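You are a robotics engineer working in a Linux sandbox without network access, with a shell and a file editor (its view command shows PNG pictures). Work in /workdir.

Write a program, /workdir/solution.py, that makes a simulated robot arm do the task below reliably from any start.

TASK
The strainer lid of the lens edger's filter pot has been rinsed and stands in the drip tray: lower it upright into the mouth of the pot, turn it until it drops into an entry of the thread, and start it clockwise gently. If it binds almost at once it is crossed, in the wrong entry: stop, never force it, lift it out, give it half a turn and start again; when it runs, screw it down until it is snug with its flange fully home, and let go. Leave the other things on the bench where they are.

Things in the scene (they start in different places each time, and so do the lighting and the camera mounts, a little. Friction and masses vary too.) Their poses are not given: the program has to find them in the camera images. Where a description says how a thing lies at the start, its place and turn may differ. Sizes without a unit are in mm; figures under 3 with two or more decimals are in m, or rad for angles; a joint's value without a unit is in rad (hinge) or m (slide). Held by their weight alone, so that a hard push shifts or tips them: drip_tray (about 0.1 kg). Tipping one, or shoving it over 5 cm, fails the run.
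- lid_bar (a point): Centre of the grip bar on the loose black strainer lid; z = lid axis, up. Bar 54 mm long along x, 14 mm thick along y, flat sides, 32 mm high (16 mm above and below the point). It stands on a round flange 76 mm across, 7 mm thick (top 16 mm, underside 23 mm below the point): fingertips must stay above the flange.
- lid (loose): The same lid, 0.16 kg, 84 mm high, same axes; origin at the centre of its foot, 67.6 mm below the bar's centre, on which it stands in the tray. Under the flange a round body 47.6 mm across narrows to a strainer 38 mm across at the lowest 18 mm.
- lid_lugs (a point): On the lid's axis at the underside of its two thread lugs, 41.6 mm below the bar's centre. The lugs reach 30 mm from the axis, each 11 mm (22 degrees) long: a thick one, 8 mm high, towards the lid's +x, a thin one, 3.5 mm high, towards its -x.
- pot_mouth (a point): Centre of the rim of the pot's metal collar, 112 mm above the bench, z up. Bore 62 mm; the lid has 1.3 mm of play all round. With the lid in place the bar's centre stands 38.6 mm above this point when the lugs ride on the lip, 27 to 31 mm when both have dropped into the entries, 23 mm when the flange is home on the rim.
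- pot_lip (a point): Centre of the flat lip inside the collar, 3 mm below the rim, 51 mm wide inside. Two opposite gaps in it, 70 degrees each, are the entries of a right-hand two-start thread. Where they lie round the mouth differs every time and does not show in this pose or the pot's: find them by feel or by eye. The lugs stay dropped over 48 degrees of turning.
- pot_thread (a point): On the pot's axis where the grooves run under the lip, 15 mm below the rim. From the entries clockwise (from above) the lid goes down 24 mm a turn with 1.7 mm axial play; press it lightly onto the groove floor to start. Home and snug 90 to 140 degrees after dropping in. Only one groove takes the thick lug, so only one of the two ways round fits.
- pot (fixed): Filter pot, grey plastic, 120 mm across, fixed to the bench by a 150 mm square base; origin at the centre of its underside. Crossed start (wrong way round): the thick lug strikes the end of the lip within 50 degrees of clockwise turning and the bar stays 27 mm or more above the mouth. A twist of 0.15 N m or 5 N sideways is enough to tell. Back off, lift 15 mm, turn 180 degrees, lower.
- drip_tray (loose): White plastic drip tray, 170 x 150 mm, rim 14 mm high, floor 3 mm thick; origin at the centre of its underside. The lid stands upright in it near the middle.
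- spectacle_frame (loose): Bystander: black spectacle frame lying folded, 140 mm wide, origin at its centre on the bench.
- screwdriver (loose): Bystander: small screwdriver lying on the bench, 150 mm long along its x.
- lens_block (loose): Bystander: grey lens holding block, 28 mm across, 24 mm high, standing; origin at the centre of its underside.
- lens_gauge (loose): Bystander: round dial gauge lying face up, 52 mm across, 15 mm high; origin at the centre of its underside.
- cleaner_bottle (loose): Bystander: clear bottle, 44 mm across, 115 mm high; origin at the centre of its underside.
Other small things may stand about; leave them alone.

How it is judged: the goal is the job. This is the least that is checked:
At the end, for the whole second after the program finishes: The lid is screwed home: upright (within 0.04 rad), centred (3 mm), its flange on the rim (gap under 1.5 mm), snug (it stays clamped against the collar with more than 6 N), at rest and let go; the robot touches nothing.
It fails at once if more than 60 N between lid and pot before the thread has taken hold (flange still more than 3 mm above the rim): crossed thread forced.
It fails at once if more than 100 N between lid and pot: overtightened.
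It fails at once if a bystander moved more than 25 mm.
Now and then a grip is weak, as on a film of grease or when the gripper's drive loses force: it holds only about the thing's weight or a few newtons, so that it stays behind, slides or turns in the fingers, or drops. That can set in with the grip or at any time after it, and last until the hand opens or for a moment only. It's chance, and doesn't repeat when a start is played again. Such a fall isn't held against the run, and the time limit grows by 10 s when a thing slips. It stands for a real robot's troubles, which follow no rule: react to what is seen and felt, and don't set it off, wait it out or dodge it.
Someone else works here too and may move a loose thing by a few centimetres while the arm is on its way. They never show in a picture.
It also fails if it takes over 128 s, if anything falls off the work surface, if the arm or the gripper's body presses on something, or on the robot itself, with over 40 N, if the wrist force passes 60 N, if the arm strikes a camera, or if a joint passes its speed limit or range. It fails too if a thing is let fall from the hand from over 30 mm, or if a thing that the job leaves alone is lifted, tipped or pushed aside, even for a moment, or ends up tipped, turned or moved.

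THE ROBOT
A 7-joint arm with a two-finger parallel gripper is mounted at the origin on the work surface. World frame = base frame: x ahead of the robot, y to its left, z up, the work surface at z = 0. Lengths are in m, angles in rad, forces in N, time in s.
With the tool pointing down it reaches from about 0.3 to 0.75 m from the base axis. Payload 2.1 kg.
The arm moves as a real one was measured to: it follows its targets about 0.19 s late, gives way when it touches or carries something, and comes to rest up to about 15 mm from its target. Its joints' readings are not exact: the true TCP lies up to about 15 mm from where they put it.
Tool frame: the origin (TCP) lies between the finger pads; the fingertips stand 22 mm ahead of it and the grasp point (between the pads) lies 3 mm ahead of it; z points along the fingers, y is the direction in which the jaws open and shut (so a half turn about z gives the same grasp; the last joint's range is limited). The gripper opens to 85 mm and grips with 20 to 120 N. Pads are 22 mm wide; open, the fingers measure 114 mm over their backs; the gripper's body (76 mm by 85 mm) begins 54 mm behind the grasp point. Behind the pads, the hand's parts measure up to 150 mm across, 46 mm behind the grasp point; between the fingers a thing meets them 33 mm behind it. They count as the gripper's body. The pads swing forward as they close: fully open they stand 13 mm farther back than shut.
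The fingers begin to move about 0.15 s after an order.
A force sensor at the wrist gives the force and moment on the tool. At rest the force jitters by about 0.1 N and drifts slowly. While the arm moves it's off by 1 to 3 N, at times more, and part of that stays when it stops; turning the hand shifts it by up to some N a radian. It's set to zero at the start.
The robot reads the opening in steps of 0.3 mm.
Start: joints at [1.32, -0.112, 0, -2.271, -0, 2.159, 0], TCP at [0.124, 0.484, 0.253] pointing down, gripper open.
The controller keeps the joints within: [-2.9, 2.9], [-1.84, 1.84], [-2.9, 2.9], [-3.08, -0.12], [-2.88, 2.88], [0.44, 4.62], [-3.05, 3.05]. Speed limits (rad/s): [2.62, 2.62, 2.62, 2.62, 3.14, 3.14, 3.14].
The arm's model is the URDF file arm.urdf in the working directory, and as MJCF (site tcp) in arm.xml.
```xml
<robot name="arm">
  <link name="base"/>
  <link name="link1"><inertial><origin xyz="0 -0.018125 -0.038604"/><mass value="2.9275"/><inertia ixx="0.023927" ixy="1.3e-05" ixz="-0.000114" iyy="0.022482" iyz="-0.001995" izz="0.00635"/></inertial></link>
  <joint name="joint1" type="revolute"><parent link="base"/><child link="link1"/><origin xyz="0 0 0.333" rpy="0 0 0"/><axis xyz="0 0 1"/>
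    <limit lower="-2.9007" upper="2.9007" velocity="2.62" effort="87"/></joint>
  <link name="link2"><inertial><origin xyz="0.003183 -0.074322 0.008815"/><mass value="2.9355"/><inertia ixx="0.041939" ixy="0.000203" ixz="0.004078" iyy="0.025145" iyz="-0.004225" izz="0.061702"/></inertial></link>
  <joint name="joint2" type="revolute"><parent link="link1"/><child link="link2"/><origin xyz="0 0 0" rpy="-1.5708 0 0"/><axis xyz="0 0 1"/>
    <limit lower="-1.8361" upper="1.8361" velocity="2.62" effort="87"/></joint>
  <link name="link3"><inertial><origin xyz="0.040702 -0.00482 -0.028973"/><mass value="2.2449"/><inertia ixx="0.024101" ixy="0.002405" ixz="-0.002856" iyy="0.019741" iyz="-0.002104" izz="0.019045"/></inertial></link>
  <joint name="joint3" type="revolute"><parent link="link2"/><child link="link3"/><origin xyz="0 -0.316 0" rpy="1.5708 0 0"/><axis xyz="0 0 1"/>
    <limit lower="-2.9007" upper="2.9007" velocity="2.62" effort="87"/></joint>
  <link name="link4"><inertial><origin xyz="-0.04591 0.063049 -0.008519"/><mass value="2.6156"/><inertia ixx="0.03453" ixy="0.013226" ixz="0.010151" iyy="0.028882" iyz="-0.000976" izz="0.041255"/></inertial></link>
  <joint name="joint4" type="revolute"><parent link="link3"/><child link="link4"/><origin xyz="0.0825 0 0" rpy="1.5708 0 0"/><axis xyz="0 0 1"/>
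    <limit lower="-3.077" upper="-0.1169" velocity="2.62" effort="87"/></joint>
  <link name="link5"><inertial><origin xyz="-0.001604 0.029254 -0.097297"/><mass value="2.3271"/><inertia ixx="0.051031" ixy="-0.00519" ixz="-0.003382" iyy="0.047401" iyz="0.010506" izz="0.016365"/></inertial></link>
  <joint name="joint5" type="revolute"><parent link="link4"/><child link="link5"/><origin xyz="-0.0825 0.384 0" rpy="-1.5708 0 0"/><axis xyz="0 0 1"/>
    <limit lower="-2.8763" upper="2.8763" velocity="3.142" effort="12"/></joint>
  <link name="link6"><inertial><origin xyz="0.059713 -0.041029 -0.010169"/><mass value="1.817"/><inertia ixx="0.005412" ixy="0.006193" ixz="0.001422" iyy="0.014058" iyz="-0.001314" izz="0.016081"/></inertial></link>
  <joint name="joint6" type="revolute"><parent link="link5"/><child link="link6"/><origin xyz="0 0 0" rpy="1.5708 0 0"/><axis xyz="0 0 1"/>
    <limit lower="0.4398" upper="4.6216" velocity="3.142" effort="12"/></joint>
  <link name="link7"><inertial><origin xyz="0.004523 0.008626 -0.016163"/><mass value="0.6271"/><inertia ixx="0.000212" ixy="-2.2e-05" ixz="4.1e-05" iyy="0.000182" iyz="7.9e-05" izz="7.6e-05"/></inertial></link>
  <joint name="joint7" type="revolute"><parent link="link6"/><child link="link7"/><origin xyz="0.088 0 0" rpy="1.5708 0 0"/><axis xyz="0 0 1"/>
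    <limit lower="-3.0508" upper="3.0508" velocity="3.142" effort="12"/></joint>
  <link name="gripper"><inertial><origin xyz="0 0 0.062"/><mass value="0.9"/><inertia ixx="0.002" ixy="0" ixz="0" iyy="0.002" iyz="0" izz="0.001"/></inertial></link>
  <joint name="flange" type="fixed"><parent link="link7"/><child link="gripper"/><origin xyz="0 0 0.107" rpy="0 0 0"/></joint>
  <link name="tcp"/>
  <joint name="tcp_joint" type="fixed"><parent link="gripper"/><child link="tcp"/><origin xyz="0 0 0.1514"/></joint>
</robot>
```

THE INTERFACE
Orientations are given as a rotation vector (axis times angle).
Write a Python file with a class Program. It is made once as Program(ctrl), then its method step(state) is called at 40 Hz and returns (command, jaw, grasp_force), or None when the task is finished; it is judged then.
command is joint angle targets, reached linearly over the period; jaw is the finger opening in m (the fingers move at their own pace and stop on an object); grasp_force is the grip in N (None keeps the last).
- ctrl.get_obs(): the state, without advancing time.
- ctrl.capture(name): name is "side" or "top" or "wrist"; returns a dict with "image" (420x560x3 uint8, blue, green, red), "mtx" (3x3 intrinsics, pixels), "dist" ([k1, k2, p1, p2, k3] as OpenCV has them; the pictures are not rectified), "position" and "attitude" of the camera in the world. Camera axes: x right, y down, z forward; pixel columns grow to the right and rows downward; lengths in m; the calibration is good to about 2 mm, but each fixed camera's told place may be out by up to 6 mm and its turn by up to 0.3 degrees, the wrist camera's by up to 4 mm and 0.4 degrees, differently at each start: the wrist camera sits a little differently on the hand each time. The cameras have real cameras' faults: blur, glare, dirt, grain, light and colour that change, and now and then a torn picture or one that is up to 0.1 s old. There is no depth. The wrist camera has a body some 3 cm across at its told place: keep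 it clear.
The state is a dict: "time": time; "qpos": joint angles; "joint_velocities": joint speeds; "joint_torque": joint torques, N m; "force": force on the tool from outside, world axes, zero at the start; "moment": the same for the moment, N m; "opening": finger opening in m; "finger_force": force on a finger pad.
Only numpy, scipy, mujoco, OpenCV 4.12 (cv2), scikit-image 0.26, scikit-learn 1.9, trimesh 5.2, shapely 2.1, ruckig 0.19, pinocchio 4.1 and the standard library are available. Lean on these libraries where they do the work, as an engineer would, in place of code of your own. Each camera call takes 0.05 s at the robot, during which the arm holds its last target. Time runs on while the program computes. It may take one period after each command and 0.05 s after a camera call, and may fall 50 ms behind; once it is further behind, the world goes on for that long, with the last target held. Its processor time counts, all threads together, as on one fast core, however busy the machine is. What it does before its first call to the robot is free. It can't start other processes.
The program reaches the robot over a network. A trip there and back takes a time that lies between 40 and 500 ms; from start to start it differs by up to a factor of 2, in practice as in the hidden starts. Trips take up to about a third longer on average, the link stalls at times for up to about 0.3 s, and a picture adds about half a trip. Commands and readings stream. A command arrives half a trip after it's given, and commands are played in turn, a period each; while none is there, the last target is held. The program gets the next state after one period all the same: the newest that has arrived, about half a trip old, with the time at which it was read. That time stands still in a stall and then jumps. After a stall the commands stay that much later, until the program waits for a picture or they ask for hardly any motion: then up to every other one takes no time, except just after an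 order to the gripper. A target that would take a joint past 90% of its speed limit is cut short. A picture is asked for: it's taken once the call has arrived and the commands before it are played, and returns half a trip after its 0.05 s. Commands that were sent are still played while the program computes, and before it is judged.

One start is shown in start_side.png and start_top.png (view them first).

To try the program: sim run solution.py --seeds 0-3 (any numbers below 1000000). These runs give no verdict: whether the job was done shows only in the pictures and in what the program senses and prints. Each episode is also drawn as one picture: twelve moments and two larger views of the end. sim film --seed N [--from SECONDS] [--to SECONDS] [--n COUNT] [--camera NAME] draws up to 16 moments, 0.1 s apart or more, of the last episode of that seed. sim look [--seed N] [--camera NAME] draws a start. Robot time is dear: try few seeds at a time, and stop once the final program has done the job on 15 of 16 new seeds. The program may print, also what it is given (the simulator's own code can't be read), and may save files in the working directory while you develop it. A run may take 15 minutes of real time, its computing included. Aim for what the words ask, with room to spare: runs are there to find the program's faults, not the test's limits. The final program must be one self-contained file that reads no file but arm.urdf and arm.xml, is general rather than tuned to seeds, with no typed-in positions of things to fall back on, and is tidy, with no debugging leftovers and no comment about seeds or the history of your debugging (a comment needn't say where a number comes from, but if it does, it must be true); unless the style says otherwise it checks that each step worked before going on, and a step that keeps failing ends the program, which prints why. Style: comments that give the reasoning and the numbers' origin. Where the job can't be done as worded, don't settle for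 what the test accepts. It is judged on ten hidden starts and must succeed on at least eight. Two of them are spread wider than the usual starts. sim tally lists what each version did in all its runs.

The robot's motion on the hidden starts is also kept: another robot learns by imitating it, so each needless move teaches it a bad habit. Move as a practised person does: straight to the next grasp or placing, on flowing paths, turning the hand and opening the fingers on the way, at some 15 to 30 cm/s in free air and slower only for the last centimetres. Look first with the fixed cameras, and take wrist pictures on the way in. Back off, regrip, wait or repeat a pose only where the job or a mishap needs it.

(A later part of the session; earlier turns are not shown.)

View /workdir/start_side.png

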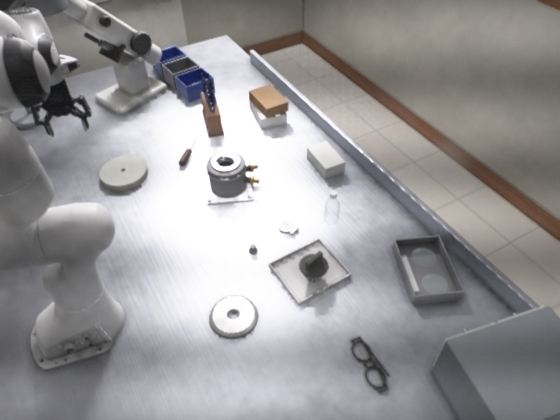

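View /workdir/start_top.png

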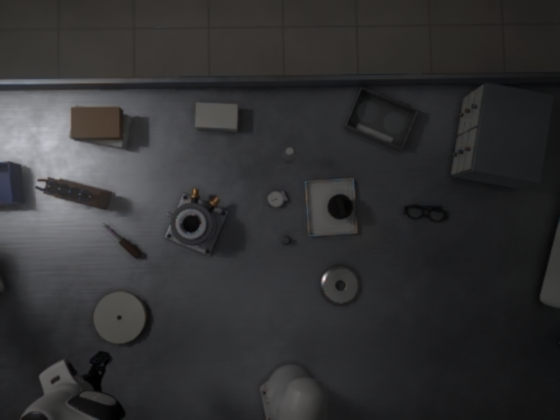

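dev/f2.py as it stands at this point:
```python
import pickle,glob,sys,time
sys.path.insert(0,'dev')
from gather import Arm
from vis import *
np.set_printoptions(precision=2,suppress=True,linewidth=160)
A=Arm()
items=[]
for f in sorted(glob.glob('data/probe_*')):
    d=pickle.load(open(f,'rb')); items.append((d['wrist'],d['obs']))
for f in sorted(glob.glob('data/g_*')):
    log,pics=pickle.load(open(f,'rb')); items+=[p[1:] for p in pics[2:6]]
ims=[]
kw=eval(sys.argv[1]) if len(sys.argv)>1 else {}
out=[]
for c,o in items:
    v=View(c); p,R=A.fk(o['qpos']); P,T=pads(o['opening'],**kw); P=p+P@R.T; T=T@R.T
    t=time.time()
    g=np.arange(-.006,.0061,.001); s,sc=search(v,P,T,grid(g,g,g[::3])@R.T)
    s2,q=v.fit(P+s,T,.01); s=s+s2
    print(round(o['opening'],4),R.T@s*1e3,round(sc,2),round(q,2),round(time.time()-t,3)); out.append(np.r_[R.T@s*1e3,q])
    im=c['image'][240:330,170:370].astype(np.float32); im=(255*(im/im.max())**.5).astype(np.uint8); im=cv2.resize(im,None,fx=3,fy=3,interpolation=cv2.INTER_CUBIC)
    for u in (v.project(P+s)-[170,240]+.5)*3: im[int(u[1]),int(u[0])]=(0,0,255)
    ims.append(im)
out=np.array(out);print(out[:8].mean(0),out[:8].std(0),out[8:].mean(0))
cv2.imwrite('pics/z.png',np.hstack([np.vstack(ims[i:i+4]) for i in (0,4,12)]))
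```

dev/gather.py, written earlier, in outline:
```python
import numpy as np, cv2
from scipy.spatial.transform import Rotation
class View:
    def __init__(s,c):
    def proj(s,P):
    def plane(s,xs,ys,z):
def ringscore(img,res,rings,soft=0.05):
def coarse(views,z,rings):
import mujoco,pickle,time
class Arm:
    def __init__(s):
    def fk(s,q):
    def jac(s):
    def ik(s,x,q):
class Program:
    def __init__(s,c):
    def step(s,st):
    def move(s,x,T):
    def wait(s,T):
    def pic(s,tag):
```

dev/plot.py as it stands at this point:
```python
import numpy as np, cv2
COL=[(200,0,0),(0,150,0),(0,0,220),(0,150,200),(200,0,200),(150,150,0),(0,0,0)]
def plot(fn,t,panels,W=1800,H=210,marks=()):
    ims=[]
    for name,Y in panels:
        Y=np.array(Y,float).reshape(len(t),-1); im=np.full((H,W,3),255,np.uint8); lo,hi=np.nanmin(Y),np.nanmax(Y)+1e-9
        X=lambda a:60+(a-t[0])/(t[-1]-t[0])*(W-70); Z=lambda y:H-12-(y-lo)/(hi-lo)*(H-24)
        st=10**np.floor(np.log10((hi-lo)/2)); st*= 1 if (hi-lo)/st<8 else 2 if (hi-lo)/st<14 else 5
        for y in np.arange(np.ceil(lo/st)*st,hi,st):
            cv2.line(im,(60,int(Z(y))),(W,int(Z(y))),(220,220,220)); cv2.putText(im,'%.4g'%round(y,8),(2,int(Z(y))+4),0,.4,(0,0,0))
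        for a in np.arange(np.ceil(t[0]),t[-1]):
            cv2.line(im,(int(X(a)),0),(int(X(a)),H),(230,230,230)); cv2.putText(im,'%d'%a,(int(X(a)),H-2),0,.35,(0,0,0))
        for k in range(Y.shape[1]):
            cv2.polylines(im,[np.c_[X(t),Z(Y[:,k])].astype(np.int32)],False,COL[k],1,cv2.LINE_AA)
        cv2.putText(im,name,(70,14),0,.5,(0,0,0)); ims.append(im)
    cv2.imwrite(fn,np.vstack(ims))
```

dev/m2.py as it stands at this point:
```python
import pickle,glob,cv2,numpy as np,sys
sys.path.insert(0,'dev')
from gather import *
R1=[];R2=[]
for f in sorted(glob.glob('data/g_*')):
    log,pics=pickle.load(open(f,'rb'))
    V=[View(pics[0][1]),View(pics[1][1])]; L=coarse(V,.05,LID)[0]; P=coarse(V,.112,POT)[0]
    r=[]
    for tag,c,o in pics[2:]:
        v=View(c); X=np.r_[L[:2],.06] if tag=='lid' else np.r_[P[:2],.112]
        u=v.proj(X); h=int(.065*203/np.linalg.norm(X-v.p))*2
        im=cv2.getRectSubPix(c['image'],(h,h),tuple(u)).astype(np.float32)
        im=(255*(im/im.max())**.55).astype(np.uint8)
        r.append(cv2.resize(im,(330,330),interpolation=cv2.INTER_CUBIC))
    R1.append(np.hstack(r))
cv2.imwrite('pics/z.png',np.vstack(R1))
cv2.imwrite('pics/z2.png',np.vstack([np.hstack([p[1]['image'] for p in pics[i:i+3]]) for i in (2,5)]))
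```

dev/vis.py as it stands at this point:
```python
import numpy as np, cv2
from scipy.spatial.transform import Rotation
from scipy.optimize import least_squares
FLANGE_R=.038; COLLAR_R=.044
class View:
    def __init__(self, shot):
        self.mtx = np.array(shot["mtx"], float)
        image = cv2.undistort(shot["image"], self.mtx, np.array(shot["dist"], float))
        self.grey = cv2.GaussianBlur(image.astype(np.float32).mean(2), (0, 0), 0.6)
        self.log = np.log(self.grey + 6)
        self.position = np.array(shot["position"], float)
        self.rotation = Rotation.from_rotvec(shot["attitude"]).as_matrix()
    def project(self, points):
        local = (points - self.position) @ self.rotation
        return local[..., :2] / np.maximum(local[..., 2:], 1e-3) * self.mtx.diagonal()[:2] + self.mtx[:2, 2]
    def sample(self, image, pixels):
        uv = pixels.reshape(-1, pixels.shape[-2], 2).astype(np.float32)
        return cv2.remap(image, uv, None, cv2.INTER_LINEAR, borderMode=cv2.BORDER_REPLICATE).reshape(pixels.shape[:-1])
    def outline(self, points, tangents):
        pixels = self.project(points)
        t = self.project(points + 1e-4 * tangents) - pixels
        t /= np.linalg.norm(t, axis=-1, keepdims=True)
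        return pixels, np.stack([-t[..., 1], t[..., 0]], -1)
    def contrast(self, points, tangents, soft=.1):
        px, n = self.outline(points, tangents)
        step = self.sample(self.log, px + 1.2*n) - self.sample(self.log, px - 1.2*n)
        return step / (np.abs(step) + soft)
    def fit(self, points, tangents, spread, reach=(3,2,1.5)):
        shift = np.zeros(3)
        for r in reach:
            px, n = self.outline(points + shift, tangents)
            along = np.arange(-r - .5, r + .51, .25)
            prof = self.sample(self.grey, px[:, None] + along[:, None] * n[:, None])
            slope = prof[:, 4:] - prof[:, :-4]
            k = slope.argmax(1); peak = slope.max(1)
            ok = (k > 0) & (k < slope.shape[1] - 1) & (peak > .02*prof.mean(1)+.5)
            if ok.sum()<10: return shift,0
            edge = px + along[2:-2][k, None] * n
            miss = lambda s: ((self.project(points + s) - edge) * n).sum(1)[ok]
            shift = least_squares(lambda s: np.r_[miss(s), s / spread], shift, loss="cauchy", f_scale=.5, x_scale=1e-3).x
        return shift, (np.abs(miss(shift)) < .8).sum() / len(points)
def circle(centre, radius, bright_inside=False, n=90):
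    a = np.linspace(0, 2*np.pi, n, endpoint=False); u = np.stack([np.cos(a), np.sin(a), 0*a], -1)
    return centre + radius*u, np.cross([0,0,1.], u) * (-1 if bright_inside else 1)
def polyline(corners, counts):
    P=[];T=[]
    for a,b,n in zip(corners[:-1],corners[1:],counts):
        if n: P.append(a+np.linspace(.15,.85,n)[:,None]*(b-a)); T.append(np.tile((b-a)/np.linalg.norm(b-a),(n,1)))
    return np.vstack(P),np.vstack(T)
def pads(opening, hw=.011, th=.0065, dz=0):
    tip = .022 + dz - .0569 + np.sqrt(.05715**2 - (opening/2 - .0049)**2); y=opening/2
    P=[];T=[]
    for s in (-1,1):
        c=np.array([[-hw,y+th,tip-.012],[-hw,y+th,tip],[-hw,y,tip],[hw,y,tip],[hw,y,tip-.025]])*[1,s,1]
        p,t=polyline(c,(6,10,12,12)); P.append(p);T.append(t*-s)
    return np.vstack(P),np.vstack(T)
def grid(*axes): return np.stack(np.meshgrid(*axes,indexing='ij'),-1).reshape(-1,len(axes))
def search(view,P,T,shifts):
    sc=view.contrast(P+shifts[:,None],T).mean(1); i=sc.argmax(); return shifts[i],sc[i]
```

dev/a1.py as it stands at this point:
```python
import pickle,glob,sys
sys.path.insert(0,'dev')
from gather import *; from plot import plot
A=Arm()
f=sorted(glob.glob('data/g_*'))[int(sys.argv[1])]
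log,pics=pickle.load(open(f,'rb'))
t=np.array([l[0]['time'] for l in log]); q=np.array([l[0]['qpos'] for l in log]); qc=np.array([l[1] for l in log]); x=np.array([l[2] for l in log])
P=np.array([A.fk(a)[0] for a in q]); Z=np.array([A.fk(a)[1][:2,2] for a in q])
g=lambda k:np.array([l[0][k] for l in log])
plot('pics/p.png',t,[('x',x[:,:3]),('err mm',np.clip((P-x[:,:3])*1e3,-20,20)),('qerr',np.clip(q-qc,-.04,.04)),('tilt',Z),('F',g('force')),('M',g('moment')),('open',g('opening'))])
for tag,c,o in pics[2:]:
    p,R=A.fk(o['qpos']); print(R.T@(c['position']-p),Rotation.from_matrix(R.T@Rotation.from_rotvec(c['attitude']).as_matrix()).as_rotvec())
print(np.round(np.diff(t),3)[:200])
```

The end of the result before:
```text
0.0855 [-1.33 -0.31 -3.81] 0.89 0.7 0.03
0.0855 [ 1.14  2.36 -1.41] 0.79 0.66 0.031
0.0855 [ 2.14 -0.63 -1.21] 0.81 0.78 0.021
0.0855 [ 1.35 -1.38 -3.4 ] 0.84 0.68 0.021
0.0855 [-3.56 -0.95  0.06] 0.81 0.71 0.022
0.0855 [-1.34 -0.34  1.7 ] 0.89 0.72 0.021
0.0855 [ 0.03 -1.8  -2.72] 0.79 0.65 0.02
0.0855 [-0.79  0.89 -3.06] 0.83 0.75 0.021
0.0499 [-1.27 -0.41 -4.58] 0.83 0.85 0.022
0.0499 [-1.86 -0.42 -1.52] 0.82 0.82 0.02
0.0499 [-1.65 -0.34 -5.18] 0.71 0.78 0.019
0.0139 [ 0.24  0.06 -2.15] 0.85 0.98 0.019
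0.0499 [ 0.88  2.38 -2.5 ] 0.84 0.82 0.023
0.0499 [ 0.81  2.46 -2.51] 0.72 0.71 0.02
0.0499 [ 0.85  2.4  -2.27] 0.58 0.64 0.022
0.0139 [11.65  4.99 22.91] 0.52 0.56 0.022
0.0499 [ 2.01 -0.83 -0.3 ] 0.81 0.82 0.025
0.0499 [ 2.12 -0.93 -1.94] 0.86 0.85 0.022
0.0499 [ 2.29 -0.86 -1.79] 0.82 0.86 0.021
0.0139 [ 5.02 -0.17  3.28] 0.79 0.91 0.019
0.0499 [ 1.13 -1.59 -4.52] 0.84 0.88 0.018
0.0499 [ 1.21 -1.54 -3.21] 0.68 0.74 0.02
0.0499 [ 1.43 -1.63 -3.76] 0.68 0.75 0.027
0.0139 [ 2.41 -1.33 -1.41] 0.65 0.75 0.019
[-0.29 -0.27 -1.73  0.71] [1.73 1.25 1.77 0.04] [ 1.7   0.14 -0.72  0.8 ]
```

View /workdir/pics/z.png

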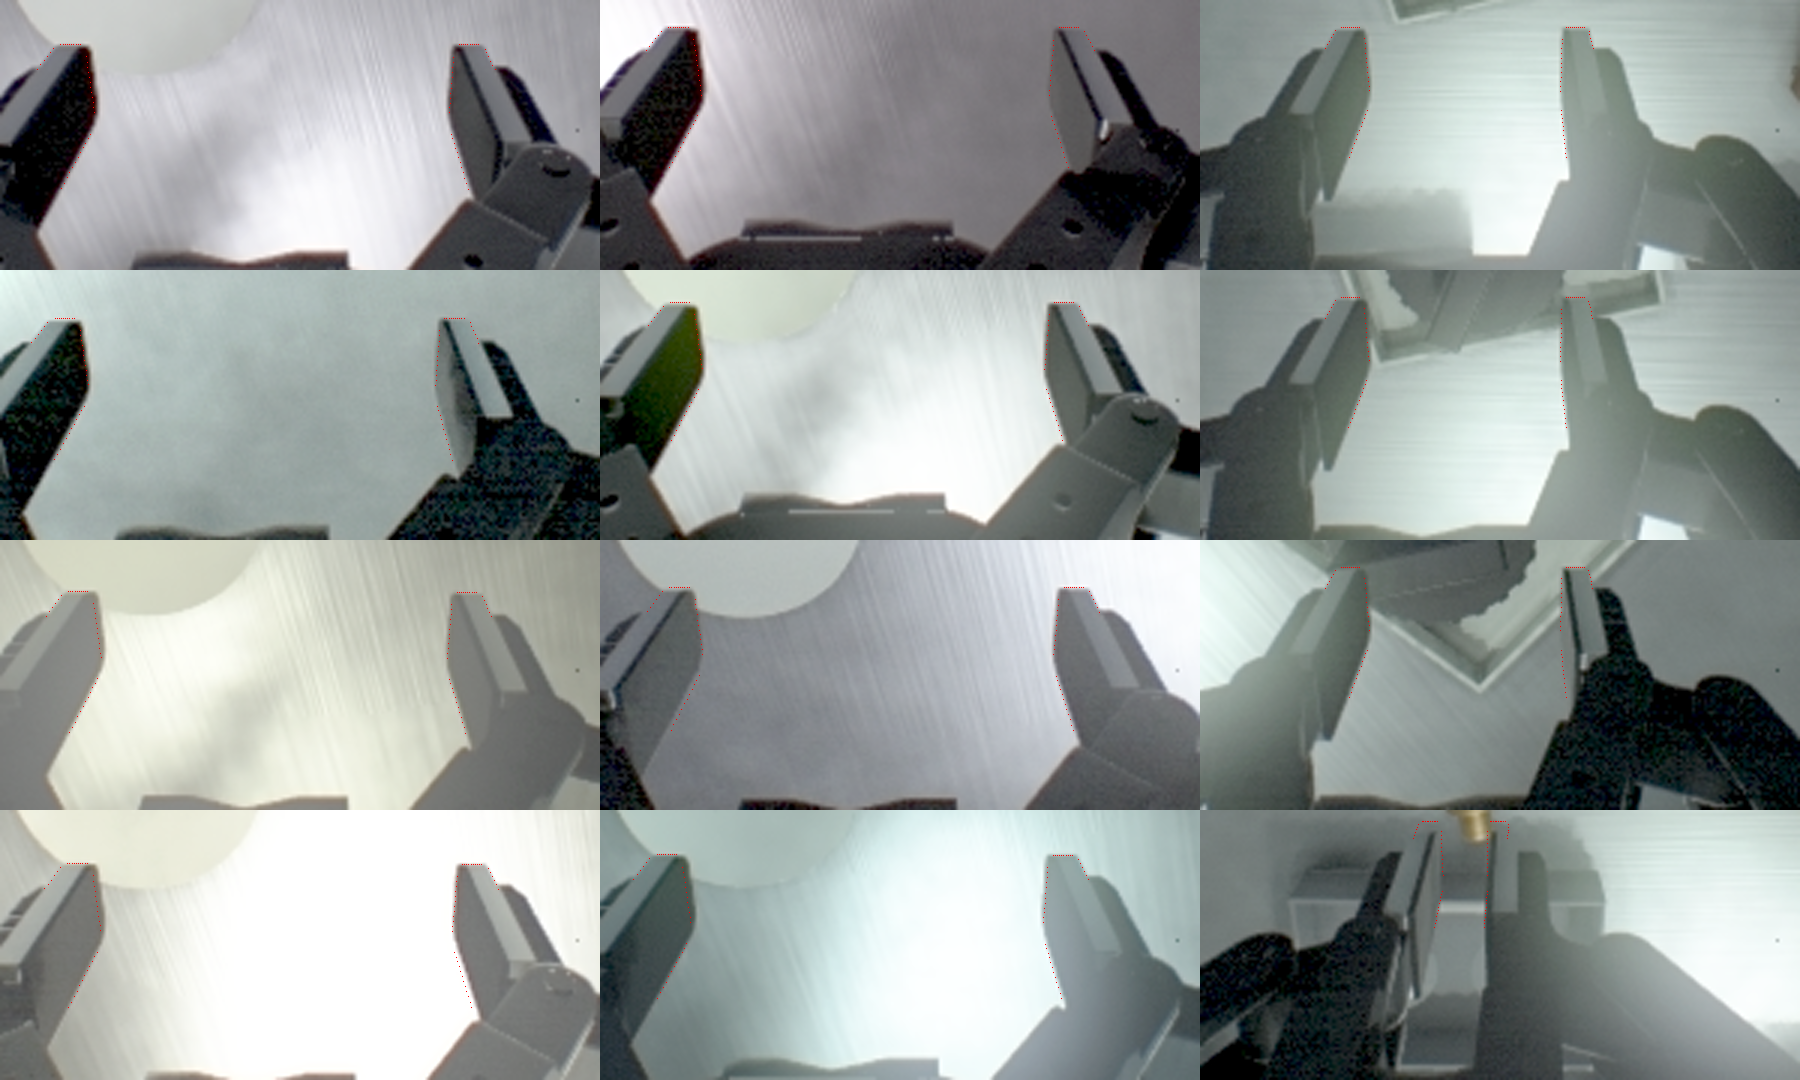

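```bash
cd /workdir; for kw in "dict(hw=.011,th=.0075)" "dict(hw=.010,th=.0065)" "dict(hw=.010,th=.0075)" "dict(hw=.0095,th=.007)" "dict(hw=.0105,th=.007)"; do echo $kw; python dev/f2.py "$kw" | tail -1; done
cat > dev/f3.py <<'E'
import pickle,glob,sys,time
sys.path.insert(0,'dev')
from gather import Arm,coarse,LID,POT
import gather
from vis import *
np.set_printoptions(precision=1,suppress=True,linewidth=160)
for f in sorted(glob.glob('data/g_*')):
    log,pics=pickle.load(open(f,'rb'))
    V=[gather.View(pics[0][1]),gather.View(pics[1][1])]; L=coarse(V,.05,LID)[0]; P=coarse(V,.112,POT)[0]
    print('----',L[:2]*1e3,P[:2]*1e3)
    for tag,c,o in pics[2:]:
        v=View(c); g=np.arange(-.03,.0301,.0015)
        if tag=='lid':
            C=np.r_[L[:2],.052]; E=circle(C,.038)
            s,sc=search(v,*E,grid(g,g,[-.01,0,.01])); s2,q=v.fit(E[0]+s,E[1],.02); print('lid',(C+s+s2)*1e3,round(sc,2),round(q,2))
        else:
            C=np.r_[P[:2],.112]; E=circle(C,.044,True); E2=circle(C-[0,0,.003],.0255)
            s,sc=search(v,np.vstack([E[0],E2[0]]),np.vstack([E[1],E2[1]]),grid(g,g,[-.01,0,.01])); s2,q=v.fit(E[0]+s,E[1],.02); s3,q3=v.fit(E2[0]+s,E2[1],.02)
            print('pot',(C+s+s2)*1e3,round(sc,2),round(q,2),(C+s+s3)*1e3,round(q3,2))
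    v=View(pics[0][1]); C=np.r_[P[:2],.112]; E=circle(C,.044,True); s,q=v.fit(*E,10); print('top r',44*(v.position[2]-.112)/(v.position[2]-.112-s[2]),q)
    C=np.r_[L[:2],.052]; E=circle(C,.038); s,q=v.fit(*E,10); print('top r',38*(v.position[2]-.052)/(v.position[2]-.052-s[2]),q)
E
python dev/f3.py
```

```text
dict(hw=.011,th=.0075)
[ 0.95 -0.38  0.32  0.66] [1.73 1.29 1.82 0.05] [2.6  0.02 0.49 0.76]
dict(hw=.010,th=.0065)
[ 0.04 -0.45  0.38  0.87] [1.74 1.27 1.94 0.03] [1.86 0.08 0.54 0.83]
dict(hw=.010,th=.0075)
[ 0.13 -0.38  0.53  0.93] [1.7  1.28 1.94 0.05] [ 0.94 -0.07 -0.94  0.84]
dict(hw=.0095,th=.007)
[ 0.06 -0.44  0.9   0.89] [1.74 1.28 1.9  0.04] [ 0.57 -0.09 -0.84  0.82]
dict(hw=.0105,th=.007)
[ 0.02 -0.36 -0.18  0.86] [1.72 1.27 1.89 0.05] [ 1.28  0.08 -1.    0.83]
---- [488. 180.] [ 540. -266.]
lid [495.7 182.6  62.2] 0.87 0.86
lid [494.4 183.4  61.6] 0.8 0.69
lid [494.2 181.7  61.4] 0.79 0.64
pot [ 545.2 -270.1  112.1] 0.83 1.0 [ 544.4 -269.9  115.4] 0.82
pot [ 545.  -269.5  113.7] 0.67 0.82 [ 543.4 -269.4  117.7] 0.67
pot [ 544.7 -268.8  113.3] 0.7 0.9 [ 543.7 -270.5  119.3] 0.73
top r 42.9637951982685 1.0
top r 37.30926516206435 0.9111111111111111
---- [472. 344.] [ 582. -278.]
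lid [487.9 335.   62.8] 0.74 0.77
lid [486.5 334.8  60.7] 0.74 0.66
lid [487.8 335.   62. ] 0.73 0.68
pot [ 594.1 -298.5  113.4] 0.76 1.0 [ 593.3 -297.9  116.5] 0.64
pot [ 594.2 -298.4  113.8] 0.62 0.8 [ 593.1 -297.4  117.3] 0.68
pot [ 594.9 -293.   113.6] 0.71 0.91 [ 594.6 -293.5  117.6] 0.72
top r 42.7507112218753 0.9888888888888889
top r 37.53237494151372 1.0
---- [ 584. -182.] [598. 158.]
lid [ 585.8 -188.6   60.3] 0.88 0.91
lid [ 584.5 -188.    60. ] 0.82 0.84
lid [ 582.5 -187.5   60.6] 0.77 0.69
pot [604.6 154.2 110.8] 0.78 1.0 [604.3 154.5 112.3] 0.81
pot [604.1 154.2 112.2] 0.63 0.9 [603.  154.3 115.4] 0.67
pot [599.8 156.8 111.5] 0.73 0.86 [598.9 155.6 117.8] 0.74
top r 43.02993199797049 1.0
top r 37.41030433921426 1.0
---- [504. -70.] [498. 274.]
lid [509.9 -76.6  60.5] 0.88 0.83
lid [508.2 -75.2  61.4] 0.83 0.7
lid [506.6 -75.3  61.1] 0.83 0.73
pot [506.1 271.2 112.5] 0.8 1.0 [505.6 272.1 103.6] 0.78
pot [505.6 271.8 113.8] 0.63 0.86 [504.1 273.2 105.5] 0.66
pot [501.5 273.  114.4] 0.73 0.87 [501.  272.5 117. ] 0.74
top r 43.07680163083864 1.0
top r 37.4034552236227 1.0
```

```bash
cd /workdir; cat >> dev/vis.py <<'E'
def flange(view, top):
    P,T=circle(top,.038)
    near=((P-top)[:,:2]@(view.position-top)[:2])>.038**2
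    P[near,2]-=.007
    return P,T
def rotz(a):
    c,s=np.cos(a),np.sin(a); return np.array([[c,-s,0],[s,c,0],[0,0,1.]])
def bar_scores(view, top, yaws):
    foot=np.array([[1,-1,0],[1,1,0],[-1,1,0],[-1,-1,0]])*[.027,.007,0]; up=np.array([0,0,.032])
    out=[]
    u=np.linspace(.08,.92,14)[:,None]
    for yaw in yaws:
        c=top+foot@rotz(yaw).T; E=[]
        seen=[np.cross(c[(i+1)%4]-c[i],up)@(view.position-c[i])>0 for i in range(4)]
        for i in range(4):
            a,b=c[i],c[(i+1)%4]
            E.append((a+up,b+up,1.))
            if seen[i]: E.append((a,b,.4))
            if seen[i] or seen[i-1]: E.append((a,a+up,.7))
        A,B,W=map(np.array,zip(*E))
        pa,pb=view.project(A),view.project(B); d=pb-pa; L=np.linalg.norm(d,axis=1)+1e-6; n=np.c_[-d[:,1],d[:,0]]/L[:,None]
        px=pa[:,None,None]+u[None,None]*d[:,None,None]+np.array([-1.3,0,1.3])[None,:,None,None]*n[:,None,None]
        s=view.sample(view.log,px)
        st=s[:,2]-s[:,0]; rd=s[:,1]-.5*(s[:,0]+s[:,2])
        f=lambda x,k:np.abs((x/(np.abs(x)+k)).mean(1))
        out.append(((f(st,.06)+.5*f(rd,.04))*W*L).sum()/(W*L).sum())
    return np.array(out)
def entry_scores(view, mouth, yaws):
    a=np.radians(np.arange(0,360,3.)); u=np.stack([np.cos(a),np.sin(a),0*a],-1)
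    pts=mouth-[0,0,.003]+np.array([.027,.028,.029])[:,None,None]*u
    ring=view.sample(view.log,view.project(pts)).mean(0)
    out=[]
    for y in yaws:
        gap=np.abs(np.cos(a-y))>np.cos(np.radians(35))
        out.append(ring[~gap].mean()-ring[gap].mean())
    return np.array(out),ring
E
sed -i 's/hw=.011, th=.0065/hw=.010, th=.0075/' dev/vis.py
cat > dev/f3.py <<'E'
import pickle,glob,sys,time
sys.path.insert(0,'dev')
from gather import Arm,coarse,LID,POT
import gather
from vis import *
np.set_printoptions(precision=1,suppress=True,linewidth=160)
Y=np.radians(np.arange(0,180,2.)); strips=[]
def rep(S):
    i=S.argmax(); far=np.abs(np.sin(Y-Y[i]))>.3; return int(round(np.degrees(Y[i]))),round(float(S[i]),2),round(float(S[far].max()),2)
for f in sorted(glob.glob('data/g_*')):
    log,pics=pickle.load(open(f,'rb'))
    V=[gather.View(pics[0][1]),gather.View(pics[1][1])]; L=coarse(V,.05,LID)[0]; P=coarse(V,.112,POT)[0]
    print('----',L[:2]*1e3,P[:2]*1e3)
    for tag,c,o in pics:
        v=View(c); g=np.arange(-.03,.0301,.0015); fixed=tag in('top','side'); zs=[0] if fixed else [-.01,0,.01]; sp=np.array([.02,.02,1e-4 if fixed else .02])
        if tag!='pot':
            C=np.r_[L[:2],.0546]; E=flange(v,C)
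            s,sc=search(v,*E,grid(g,g,zs)); s2,q=v.fit(E[0]+s,E[1],sp); C=C+s+s2; t=time.time(); print(tag,'lid',C*1e3,round(sc,2),round(q,2),rep(bar_scores(v,C,Y)),round(time.time()-t,3))
        if tag!='lid':
            C=np.r_[P[:2],.112]; E=circle(C,.043,True); E2=circle(C-[0,0,.003],.0255)
            s,sc=search(v,np.vstack([E[0],E2[0]]),np.vstack([E[1],E2[1]]),grid(g,g,zs)); s2,q=v.fit(E[0]+s,E[1],sp); C=C+s+s2
            print(tag,'pot',C*1e3,round(sc,2),round(q,2),rep(entry_scores(v,C,Y)[0]))
            if tag!='side':
                a=np.radians(np.arange(0,360,1.)); u=np.stack([np.cos(a),np.sin(a),0*a],-1)
                im=v.sample(v.grey,v.project(C-[0,0,.003]+np.arange(.018,.038,.0004)[:,None,None]*u)); strips.append(cv2.normalize(im,None,0,255,cv2.NORM_MINMAX))
cv2.imwrite('pics/z.png',cv2.resize(np.hstack([np.vstack(strips[:8]),np.vstack(strips[8:])]),None,fx=2.5,fy=2))
E
python dev/f3.py
```

View /workdir/pics/z.png

```text
---- [488. 180.] [ 540. -266.]
top lid [487.4 178.9  54.6] 0.85 0.88 (144, 0.84, 0.55) 0.025
top pot [ 539.6 -266.7  112. ] 0.83 1.0 (68, 0.15, 0.08)
side lid [487.4 177.8  54.6] 0.82 0.74 (132, 1.16, 1.11) 0.024
side pot [ 538.8 -264.9  112. ] 0.82 1.0 (72, 0.41, 0.3)
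lid lid [497.5 182.3  59.4] 0.88 0.86 (144, 1.01, 0.53) 0.026
lid lid [496.8 183.4  58. ] 0.83 0.68 (142, 0.88, 0.49) 0.025
lid lid [495.7 182.9  58.9] 0.8 0.59 (142, 0.76, 0.61) 0.028
pot pot [ 544.  -269.7  117.5] 0.79 1.0 (72, 0.48, 0.34)
pot pot [ 543.1 -269.1  118.4] 0.63 0.81 (72, 0.32, 0.23)
pot pot [ 544.3 -269.8  117.2] 0.74 0.9 (72, 0.46, 0.29)
---- [472. 344.] [ 582. -278.]
top lid [472.2 345.1  54.6] 0.88 1.0 (160, 0.86, 0.63) 0.026
top pot [ 581.9 -275.2  112. ] 0.81 1.0 (166, 0.34, 0.23)
side lid [478.1 329.4  54.6] 0.8 0.59 (158, 1.01, 0.98) 0.016
side pot [ 584.6 -292.7  112. ] 0.86 1.0 (166, 0.48, 0.31)
lid lid [489.1 334.9  62.8] 0.75 0.68 (160, 0.64, 0.48) 0.029
lid lid [488.  334.9  61.6] 0.73 0.61 (162, 0.65, 0.47) 0.025
lid lid [488.9 336.1  59.6] 0.71 0.59 (160, 0.75, 0.47) 0.024
pot pot [ 592.7 -297.7  119. ] 0.8 1.0 (166, 0.45, 0.26)
pot pot [ 592.  -297.5  118.6] 0.61 0.8 (162, 0.69, 0.48)
pot pot [ 594.4 -293.8  117.4] 0.58 0.89 (166, 0.59, 0.4)
---- [ 584. -182.] [598. 158.]
top lid [ 583.6 -182.    54.6] 0.9 1.0 (156, 0.93, 0.69) 0.027
top pot [598.8 156.8 112. ] 0.84 1.0 (72, 0.28, 0.18)
side lid [ 583.7 -175.6   54.6] 0.85 0.93 (156, 1.11, 0.99) 0.02
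side pot [596.8 162.  112. ] 0.85 1.0 (72, 0.36, 0.27)
lid lid [ 587.  -189.    57.9] 0.89 0.89 (156, 0.86, 0.38) 0.026
lid lid [ 586.  -188.3   57.8] 0.83 0.9 (156, 0.69, 0.33) 0.031
lid lid [ 583.7 -186.3   58.6] 0.76 0.64 (156, 0.73, 0.47) 0.028
pot pot [603.3 154.5 116.4] 0.77 1.0 (72, 0.39, 0.23)
pot pot [602.1 154.6 116.9] 0.59 0.86 (72, 0.3, 0.22)
pot pot [599.4 155.7 115.6] 0.67 0.91 (74, 0.3, 0.21)
---- [504. -70.] [498. 274.]
top lid [503.9 -70.1  54.6] 0.88 1.0 (132, 0.86, 0.67) 0.029
top pot [499.1 272.4 112. ] 0.74 1.0 (18, 0.14, 0.11)
side lid [496.  -72.   54.6] 0.83 0.8 (132, 1.05, 0.97) 0.028
side pot [489.1 267.1 112. ] 0.84 1.0 (22, 0.25, 0.17)
lid lid [511.6 -76.8  58.1] 0.88 0.87 (132, 0.83, 0.43) 0.027
lid lid [510.  -75.6  59.1] 0.82 0.8 (132, 0.77, 0.42) 0.026
lid lid [507.3 -74.7  59.8] 0.85 0.71 (132, 0.79, 0.54) 0.025
pot pot [504.8 271.4 118. ] 0.77 1.0 (18, 0.39, 0.23)
pot pot [503.5 272.  118.5] 0.64 0.87 (18, 0.4, 0.34)
pot pot [501.  271.9 118.3] 0.68 0.9 (22, 0.3, 0.16)
[ WARN:0@6.814] global loadsave.cpp:1063 imwrite_ Unsupported depth image for selected encoder is fallbacked to CV_8U.
```

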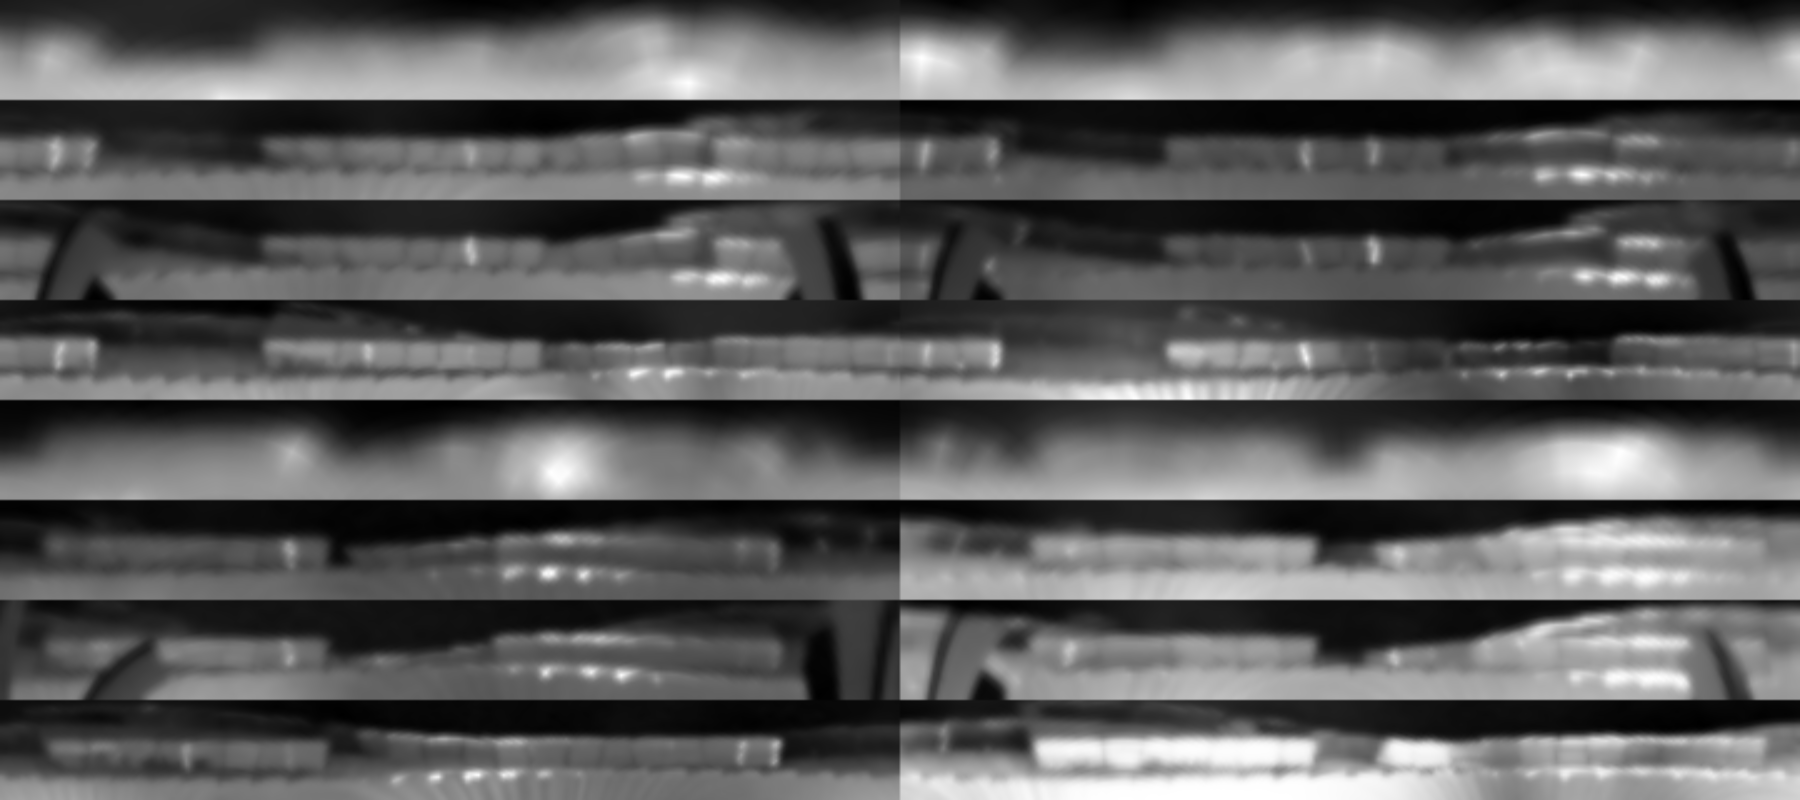

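```bash
cd /workdir; cat > dev/v1.py <<'E'
import collections
import cv2
import mujoco
import numpy as np
from ruckig import InputParameter, Ruckig, Trajectory
from scipy.interpolate import BPoly
from scipy.optimize import least_squares
from scipy.spatial.transform import Rotation

DT = 0.025
UP = np.array([0.0, 0.0, 1.0])
DEG = np.pi / 180
FLANGE_R=.038; COLLAR_R=.043; LIP_R=.0255
FLANGE_Z=.0546; MOUTH_Z=.112
class Failure(Exception): pass
E
sed -n '/^class View/,$p' dev/vis.py >> dev/v1.py
cat >> dev/v1.py <<'E'
def ring_map(view, xs, ys, z, rings):
    res = xs[1] - xs[0]
    X, Y = np.meshgrid(xs, ys)
    img = cv2.GaussianBlur(view.sample(view.log, view.project(np.dstack([X, Y, np.full_like(X, z)]))), (0, 0), 0.6)
    gx, gy = cv2.Sobel(img, cv2.CV_32F, 1, 0) / 8, cv2.Sobel(img, cv2.CV_32F, 0, 1) / 8
    size = np.hypot(gx, gy) + 0.02
    k = int(max(r for r, _ in rings) / res) + 4
    X, Y = np.meshgrid(np.arange(-k, k + 1.), np.arange(-k, k + 1.)); r = np.hypot(X, Y) + 1e-9
    W = 0
    for radius, sign in rings:
        band = np.exp(-.5 * (r - radius / res) ** 2); W = W + sign * band / band.sum() / len(rings)
    return cv2.filter2D(gx / size, -1, W * X / r) + cv2.filter2D(gy / size, -1, W * Y / r)
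LID_RINGS=[(FLANGE_R,1)]; POT_RINGS=[(.027,1),(COLLAR_R,-1)]
def peak(score, xs, ys, z):
    j, i = np.unravel_index(score.argmax(), score.shape); return np.array([xs[i], ys[j], z]), score[j, i]
def survey(top, side, z, rings):
    xs, ys = np.arange(.2, .86, .002), np.arange(-.6, .6, .002)
    return peak(ring_map(top, xs, ys, z, rings) + .6 * cv2.dilate(ring_map(side, xs, ys, z, rings), np.ones((13, 13))), xs, ys, z)
def near(view, guess, rings, reach):
    d = np.arange(-reach-.045, reach+.045, .002); xs, ys = guess[0] + d, guess[1] + d
    return peak(ring_map(view, xs, ys, guess[2], rings), xs, ys, guess[2])
YAWS = np.arange(0, 180, 2.) * DEG

class Arm:
    FREE=[0,1,3,4,5,6]
    KQ=np.array([41,28,45,23,35,26,13.]); KX=np.array([385]*3+[11.7]*3)
    FRICTION=np.array([.5,1.05,0,.72,0,.72,.32])
    def __init__(self):
        self.model = mujoco.MjModel.from_xml_path("arm.xml"); self.data = mujoco.MjData(self.model)
    def forward(self, q):
        self.data.qpos[:] = q; mujoco.mj_kinematics(self.model, self.data)
        return self.data.site_xpos[0].copy(), self.data.site_xmat[0].reshape(3, 3).copy()
    def jacobian(self, point):
        mujoco.mj_comPos(self.model, self.data); J = np.zeros((6, 7))
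        mujoco.mj_jac(self.model, self.data, J[:3], J[3:], point, self.model.site_bodyid[0]); return J
    def inverse(self, pose, q):
        goal = rotz(pose[3]) * [1, -1, -1]; q = q.copy()
        for _ in range(10):
            p, R = self.forward(q); e = np.r_[pose[:3] - p, Rotation.from_matrix(goal @ R.T).as_rotvec()]
            if np.abs(e).max() < 1e-6: break
            q[self.FREE] += np.linalg.solve(self.jacobian(p)[:, self.FREE], e)
        return q
    def lead(self, q, sliding, force, trim):
        p, R = self.forward(q); J = self.jacobian(p); F = self.jacobian(p - .1514 * R[:, 2])
        K = np.diag(self.KQ) + F.T @ (self.KX[:, None] * F)
        bias = np.array([0,-.45,0,-.1,0,-.07,0])
        dq = np.linalg.solve(K, self.FRICTION * sliding + bias + J[:3].T @ (force + 2.1*UP))
        dq[self.FREE] += np.linalg.solve(J[:, self.FREE], trim)
        return dq

def nearest(angle, to): return angle + np.pi * np.round((to - angle) / np.pi)

class Program:
    def __init__(self, ctrl):
        self.ctrl = ctrl; self.arm = Arm(); self.read(ctrl.get_obs())
        self.q = np.array(self.state["qpos"]); self.pose = self.actual.copy()
        self.sliding = np.zeros(7); self.trim = np.zeros(6); self.push = np.zeros(3); self.trimming = np.ones(6)
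        self.history = collections.deque([self.pose.copy()] * 40, 40); self.delay = 16; self.fade = 0
        self.jaw, self.grip = .085, 40.; self.mount = np.zeros(3); self.phase=''
        self.job = self.run()
    def read(self, state):
        self.state = state; q = state["qpos"]; p, self.tool = self.arm.forward(q)
        yaw = np.arctan2(self.tool[1, 0], self.tool[0, 0]); yaw += 2*np.pi*np.round((q[0]+q[2]-q[6]-yaw)/(2*np.pi))
        self.actual = np.r_[p, yaw]
    def step(self, state):
        self.read(state)
        try: next(self.job)
        except StopIteration: return None
        except Failure as why:
            print("Stopped:", why); return None
        return self.servo(), self.jaw, self.grip
    def servo(self):
        q = self.arm.inverse(self.pose, self.q); dq = q - self.q; self.q = q
        self.sliding += (np.sign(dq) - self.sliding) * (1 - np.exp(-np.abs(dq) / .002))
        self.history.appendleft(self.pose.copy())
        due = np.array(self.history)[max(self.delay - 6, 0):self.delay + 6]
        miss = np.clip(self.actual, due.min(0), due.max(0)) - self.actual
        error = np.r_[miss[:3], np.cross(self.tool[:, 2], -UP)[:2], 0]
        self.trim += DT * 1.2 * self.trimming * np.clip(error, -np.r_[[.004]*3,[.01]*3], np.r_[[.004]*3,[.01]*3])
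        self.fade = min(self.fade + DT / .5, 1)
        return q + self.fade*self.arm.lead(q, self.sliding, self.push, self.trim)
    def path(self, points, speed=.28, turn=1.6, accel=.6):
        points = np.array([self.pose] + list(points)); curve = BPoly(points[:, None], [0, 1])
        u = np.linspace(0, 1, 200); d = np.diff(curve(u), axis=0)
        s = np.r_[0, np.cumsum(np.hypot(np.linalg.norm(d[:, :3], axis=1), d[:, 3] * speed / turn))]
        inp = InputParameter(1); inp.target_position = [s[-1]]; inp.max_velocity = [speed]; inp.max_acceleration = [accel]; inp.max_jerk = [5 * accel]
        traj = Trajectory(1); Ruckig(1).calculate(inp, traj)
        for t in np.arange(DT, traj.duration + DT, DT):
            self.pose = curve(np.interp(traj.at_time(t)[0][0], s, u)); yield
    def hold(self, seconds):
        for _ in range(round(seconds / DT)): yield
    def look(self, name):
        shot = self.ctrl.capture(name); self.read(self.ctrl.get_obs()); view = View(shot)
        if name == "wrist": view.position += self.tool @ self.mount
        self.note_pic(name, shot)
        return view
    def note_pic(self,*a): pass
    def run(self):
        t0 = self.state["time"]
        top, side, wrist = [self.look(n) for n in ("top", "side", "wrist")]
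        trip = ((self.state["time"] - t0) / 3 - .05) / 1.5; self.delay = round((trip + .19) / DT); print('trip', trip)
        P, T = pads(self.state["opening"]); P = self.actual[:3] + P @ self.tool.T; T = T @ self.tool.T
        g = np.arange(-.006, .0061, .001); s, _ = search(wrist, P, T, grid(g, g, g[::3]) @ self.tool.T); s2, q = wrist.fit(P + s, T, .01)
        self.mount = -self.tool.T @ (s + s2); print('mount', self.mount * 1e3, q)
        lid, ls = survey(top, side, FLANGE_Z, LID_RINGS); pot, ps = survey(top, side, MOUTH_Z, POT_RINGS)
        flat = np.array([.02, .02, 1e-4])
        lid += top.fit(*flange(top, lid), flat)[0]; pot += top.fit(*circle(pot, COLLAR_R, True), flat)[0]
        bar = YAWS[bar_scores(top, lid, YAWS).argmax()]; entry = YAWS[(entry_scores(top, pot, YAWS)[0]+.5*entry_scores(side, pot, YAWS)[0]).argmax()]
        print('survey', lid, ls, pot, ps, bar / DEG, entry / DEG)
        heading = np.arctan2(pot[1], pot[0]); entry = nearest(entry, heading + 50 * DEG)
        yaw = nearest(bar, (self.pose[3] + entry) / 2)
        self.jaw = .055; self.phase='to lid'
        hover = np.r_[lid + .01*rotz(yaw)[:,0] + .12 * UP, yaw]
        yield from self.path([np.r_[hover[:2], .26, yaw], hover])
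        yield from self.hold(.3)
        v = self.look("wrist"); c, sc = near(v, lid + .005*UP, LID_RINGS, .06); s, q = v.fit(*flange(v, c), .02); c += s
        S=bar_scores(v, c, YAWS); yaw = nearest(YAWS[S.argmax()], yaw); print('lid', c, c - lid, sc, q, yaw / DEG, S.max())
        self.jaw = .042; self.phase='down'
        goal = np.r_[c + .028 * UP, yaw]
        yield from self.path([goal + [0, 0, .07, 0], goal + [0, 0, .05, 0], goal], speed=.12, accel=.25)
        yield from self.hold(.3); print('at grasp', (self.actual - goal) * 1e3)
        self.jaw = 0; self.phase='grip'
        yield from self.hold(.8); print('grip', self.state["opening"], self.state["finger_force"], (self.actual - goal) * 1e3)
        inhand = self.tool.T @ (c - self.actual[:3]); print('expect', inhand * 1e3)
        self.push = 1.6 * UP; self.phase='carry'
        above = np.r_[pot + .045 * rotz(entry)[:, 0] + .115 * UP, entry]
        yield from self.path([np.r_[goal[:2], .2, yaw], np.r_[goal[:2], .27, yaw], np.r_[above[:2], .25, entry], above])
        yield from self.hold(.3)
        v = self.look("wrist"); m, sc = near(v, pot + .005*UP, POT_RINGS, .03); s, q = v.fit(*circle(m, COLLAR_R, True), .02); m += s
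        S = entry_scores(v, m, YAWS)[0]; entry = nearest(YAWS[S.argmax()], entry); print('pot', m, m - pot, sc, q, entry / DEG, S.max())
        h = self.actual[:3] + self.tool @ [inhand[0], 0, inhand[2]]; s, q = v.fit(*flange(v, h), .004); print('held', self.tool.T @ (h + s - self.actual[:3]) * 1e3, q)
        self.phase='insert'
        def at(height, yaw): return np.r_[m + (height - .016 + inhand[2]) * UP - inhand[0] * rotz(yaw)[:, 0], yaw]
        height = lambda: self.actual[2] - m[2] + .016 - inhand[2]
        yield from self.path([at(.095, entry), at(.09, entry), at(.068, entry)], speed=.1, accel=.25)
        self.trimming[:] = 0; self.grip = 20
        for attempt in range(2):
            yield from self.path([at(.022, entry)], speed=.035, accel=.15)
            yield from self.hold(.6); print('landed', height(), self.state["force"], (self.actual - self.pose) * 1e3)
            self.phase='turn'; m0 = self.state["moment"][2]; yaw = entry
            while self.state["moment"][2] - m0 < .25 and self.q[6] < 3.0:
                yaw -= 12 * DEG * DT; self.pose = at(.022 + (yaw - entry) * .024 / 2 / np.pi, yaw); yield
            print('stop', (entry - self.actual[3]) / DEG, height())
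            yield from self.hold(1); print('held', (entry - self.actual[3]) / DEG, height(), self.state["moment"], self.state["opening"])
            if height() < .0255 or self.q[6] >= 3.0: break
            yield from self.path([at(.026, entry)], turn=.6)
            yield from self.path([at(.046, entry)], speed=.05)
            entry += np.pi if self.q[6] > 0.1 else -np.pi
            yield from self.path([at(.046, entry)], turn=1.5)
        self.jaw = .04; yield from self.hold(.8)
        self.push = 0 * UP
        yield from self.path([self.pose + [0, 0, .07, 0]], speed=.15)
        yield from self.hold(.3); self.look("wrist")
E
cat > dev/wrap.txt <<'E'

import pickle as _pk, time as _tm
_Base = Program
class Program(_Base):
    def __init__(self, ctrl):
        self._log=[]; self._pics=[]; outer=self
        class C:
            def get_obs(s): return ctrl.get_obs()
            def capture(s,n):
                r=ctrl.capture(n); outer._pics.append((n,r,ctrl.get_obs(),getattr(outer,'mount',None))); return r
        self._name='/workdir/data/r_%d.pkl'%_tm.time_ns(); print(self._name)
        np.set_printoptions(precision=4,suppress=True)
        super().__init__(C())
    def step(self, st):
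        try: r=super().step(st)
        except Exception:
            import traceback; print(traceback.format_exc()); r=None
        if r is not None: self._log.append((st,np.array(r[0]),self.pose.copy(),r[1],r[2],self.actual.copy(),self.trim.copy(),self.tool[:2,2].copy()))
        if r is None or len(self._log)%200==0: _pk.dump((self._log,self._pics if r is None or len(self._log)%400==0 else self._pics),open(self._name,'wb'))
        return r
E
cat > dev/show.py <<'E'
import pickle,glob,sys,numpy as np
sys.path.insert(0,'dev')
from plot import plot
f=glob.glob('data/r_*'+sys.argv[1]+'*')[0]
log,pics=pickle.load(open(f,'rb'))
if len(sys.argv)>2: log=[l for l in log if float(sys.argv[2])<=l[0]['time']<=float(sys.argv[3])]
g=lambda k:np.array([l[0][k] for l in log]); c=lambda i:np.array([l[i] for l in log])
t=g('time'); P=c(2); A=c(5)
plot('pics/p.png',t,[('z des, act mm',np.c_[P[:,2],A[:,2]]*1e3),('xy err mm',np.clip((A-P)[:,:2]*1e3,-8,8)),('yaw des, act',np.degrees(np.c_[P[:,3],A[:,3]])),('tilt',c(7)),('F',g('force')),('M',g('moment')),('open mm, finger',np.c_[np.minimum(g('opening')*1e3,45),g('finger_force')])],H=190)
E
cat dev/v1.py dev/wrap.txt > dev/t.py; sim run dev/t.py --seeds 0-1
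```

```text
seed 0: ran (30.3 s, 0.16 s of it while the program computed)
  peaks (forces smoothed over 0.04 s; joint_speed as a share of its limit): {'wrist_N': 7.39, 'joint_speed': 0.46}
  printed:
    /workdir/data/r_1799215762281160575.pkl
    trip 0.3277777777777778
    mount [-1.5588  1.86    1.3436] 0.9375
    survey [ 0.5039 -0.0701  0.0546] 1.397516 [0.4991 0.2724 0.112 ] 1.2350006 132.0 22.0
    lid [ 0.5087 -0.0752  0.0561] [ 0.0048 -0.0052  0.0015] 0.81896883 0.7555555555555555 130.0 0.6018647176438146
    at grasp [ 2.0848  0.0009  6.8445 -2.715 ]
    grip 0.013932 8.142593947704881 [ 3.997  -1.2308 -2.3612 -4.4701]
    expect [ 3.6079 -2.3339 25.6198]
    pot [0.5036 0.2698 0.1166] [ 0.0045 -0.0026  0.0046] 0.629961 0.8555555555555555 18.0 0.35315752
    held [ 2.6893  0.3975 27.5694] 0.4222222222222222
    landed 0.03027502221700684 [ 1.1924 -2.264   2.824 ] [-0.4066  1.5477  8.275   0.2672]
    stop 100.78554732450955 0.023611959209732664
    held 109.87229137787185 0.02332892237202361 [-0.591   0.2675  0.2432] 0.013284
seed 1: ran (31.78 s, 0.14 s of it while the program computed)
  peaks (forces smoothed over 0.04 s; joint_speed as a share of its limit): {'wrist_N': 15.67, 'joint_speed': 0.23}
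  printed:
    /workdir/data/r_1799215762376646347.pkl
    trip 0.22406666666666672
    mount [-1.4789 -2.3327 -0.1907] 0.9625
    survey [0.4723 0.3449 0.0546] 1.3245435 [ 0.5819 -0.2753  0.112 ] 1.197191 160.0 128.0
    lid [0.4868 0.3371 0.0607] [ 0.0145 -0.0078  0.0061] 0.7331237 0.6444444444444445 -22.000000000000004 0.6678501714562879
    at grasp [-0.9319  1.8841  1.0741 -0.9199]
    grip 0.013284 43.63352358341217 [ 0.7614  0.7597  0.7209 -4.0814]
    expect [-0.4288  0.9796 28.7211]
    pot [ 0.5915 -0.2949  0.119 ] [ 0.0096 -0.0196  0.007 ] 0.3465816 0.7222222222222222 -51.99999999999999 0.3771
    held [-2.485   0.0706 29.086 ] 0.4444444444444444
    landed 0.03824213148380278 [-4.3496  1.8466  7.4996] [ 1.1654  1.4802 16.2421 -0.3328]
    stop 138.94998887282472 0.0291878401193146
    held 146.28944003543268 0.028720763690567717 [-0.0589  0.1338 -0.0205] 0.013284
seed 0 drawn, picture: /workdir/pics/film_14_0.png
seed 1 drawn, picture: /workdir/pics/film_14_1.png
2 run
```

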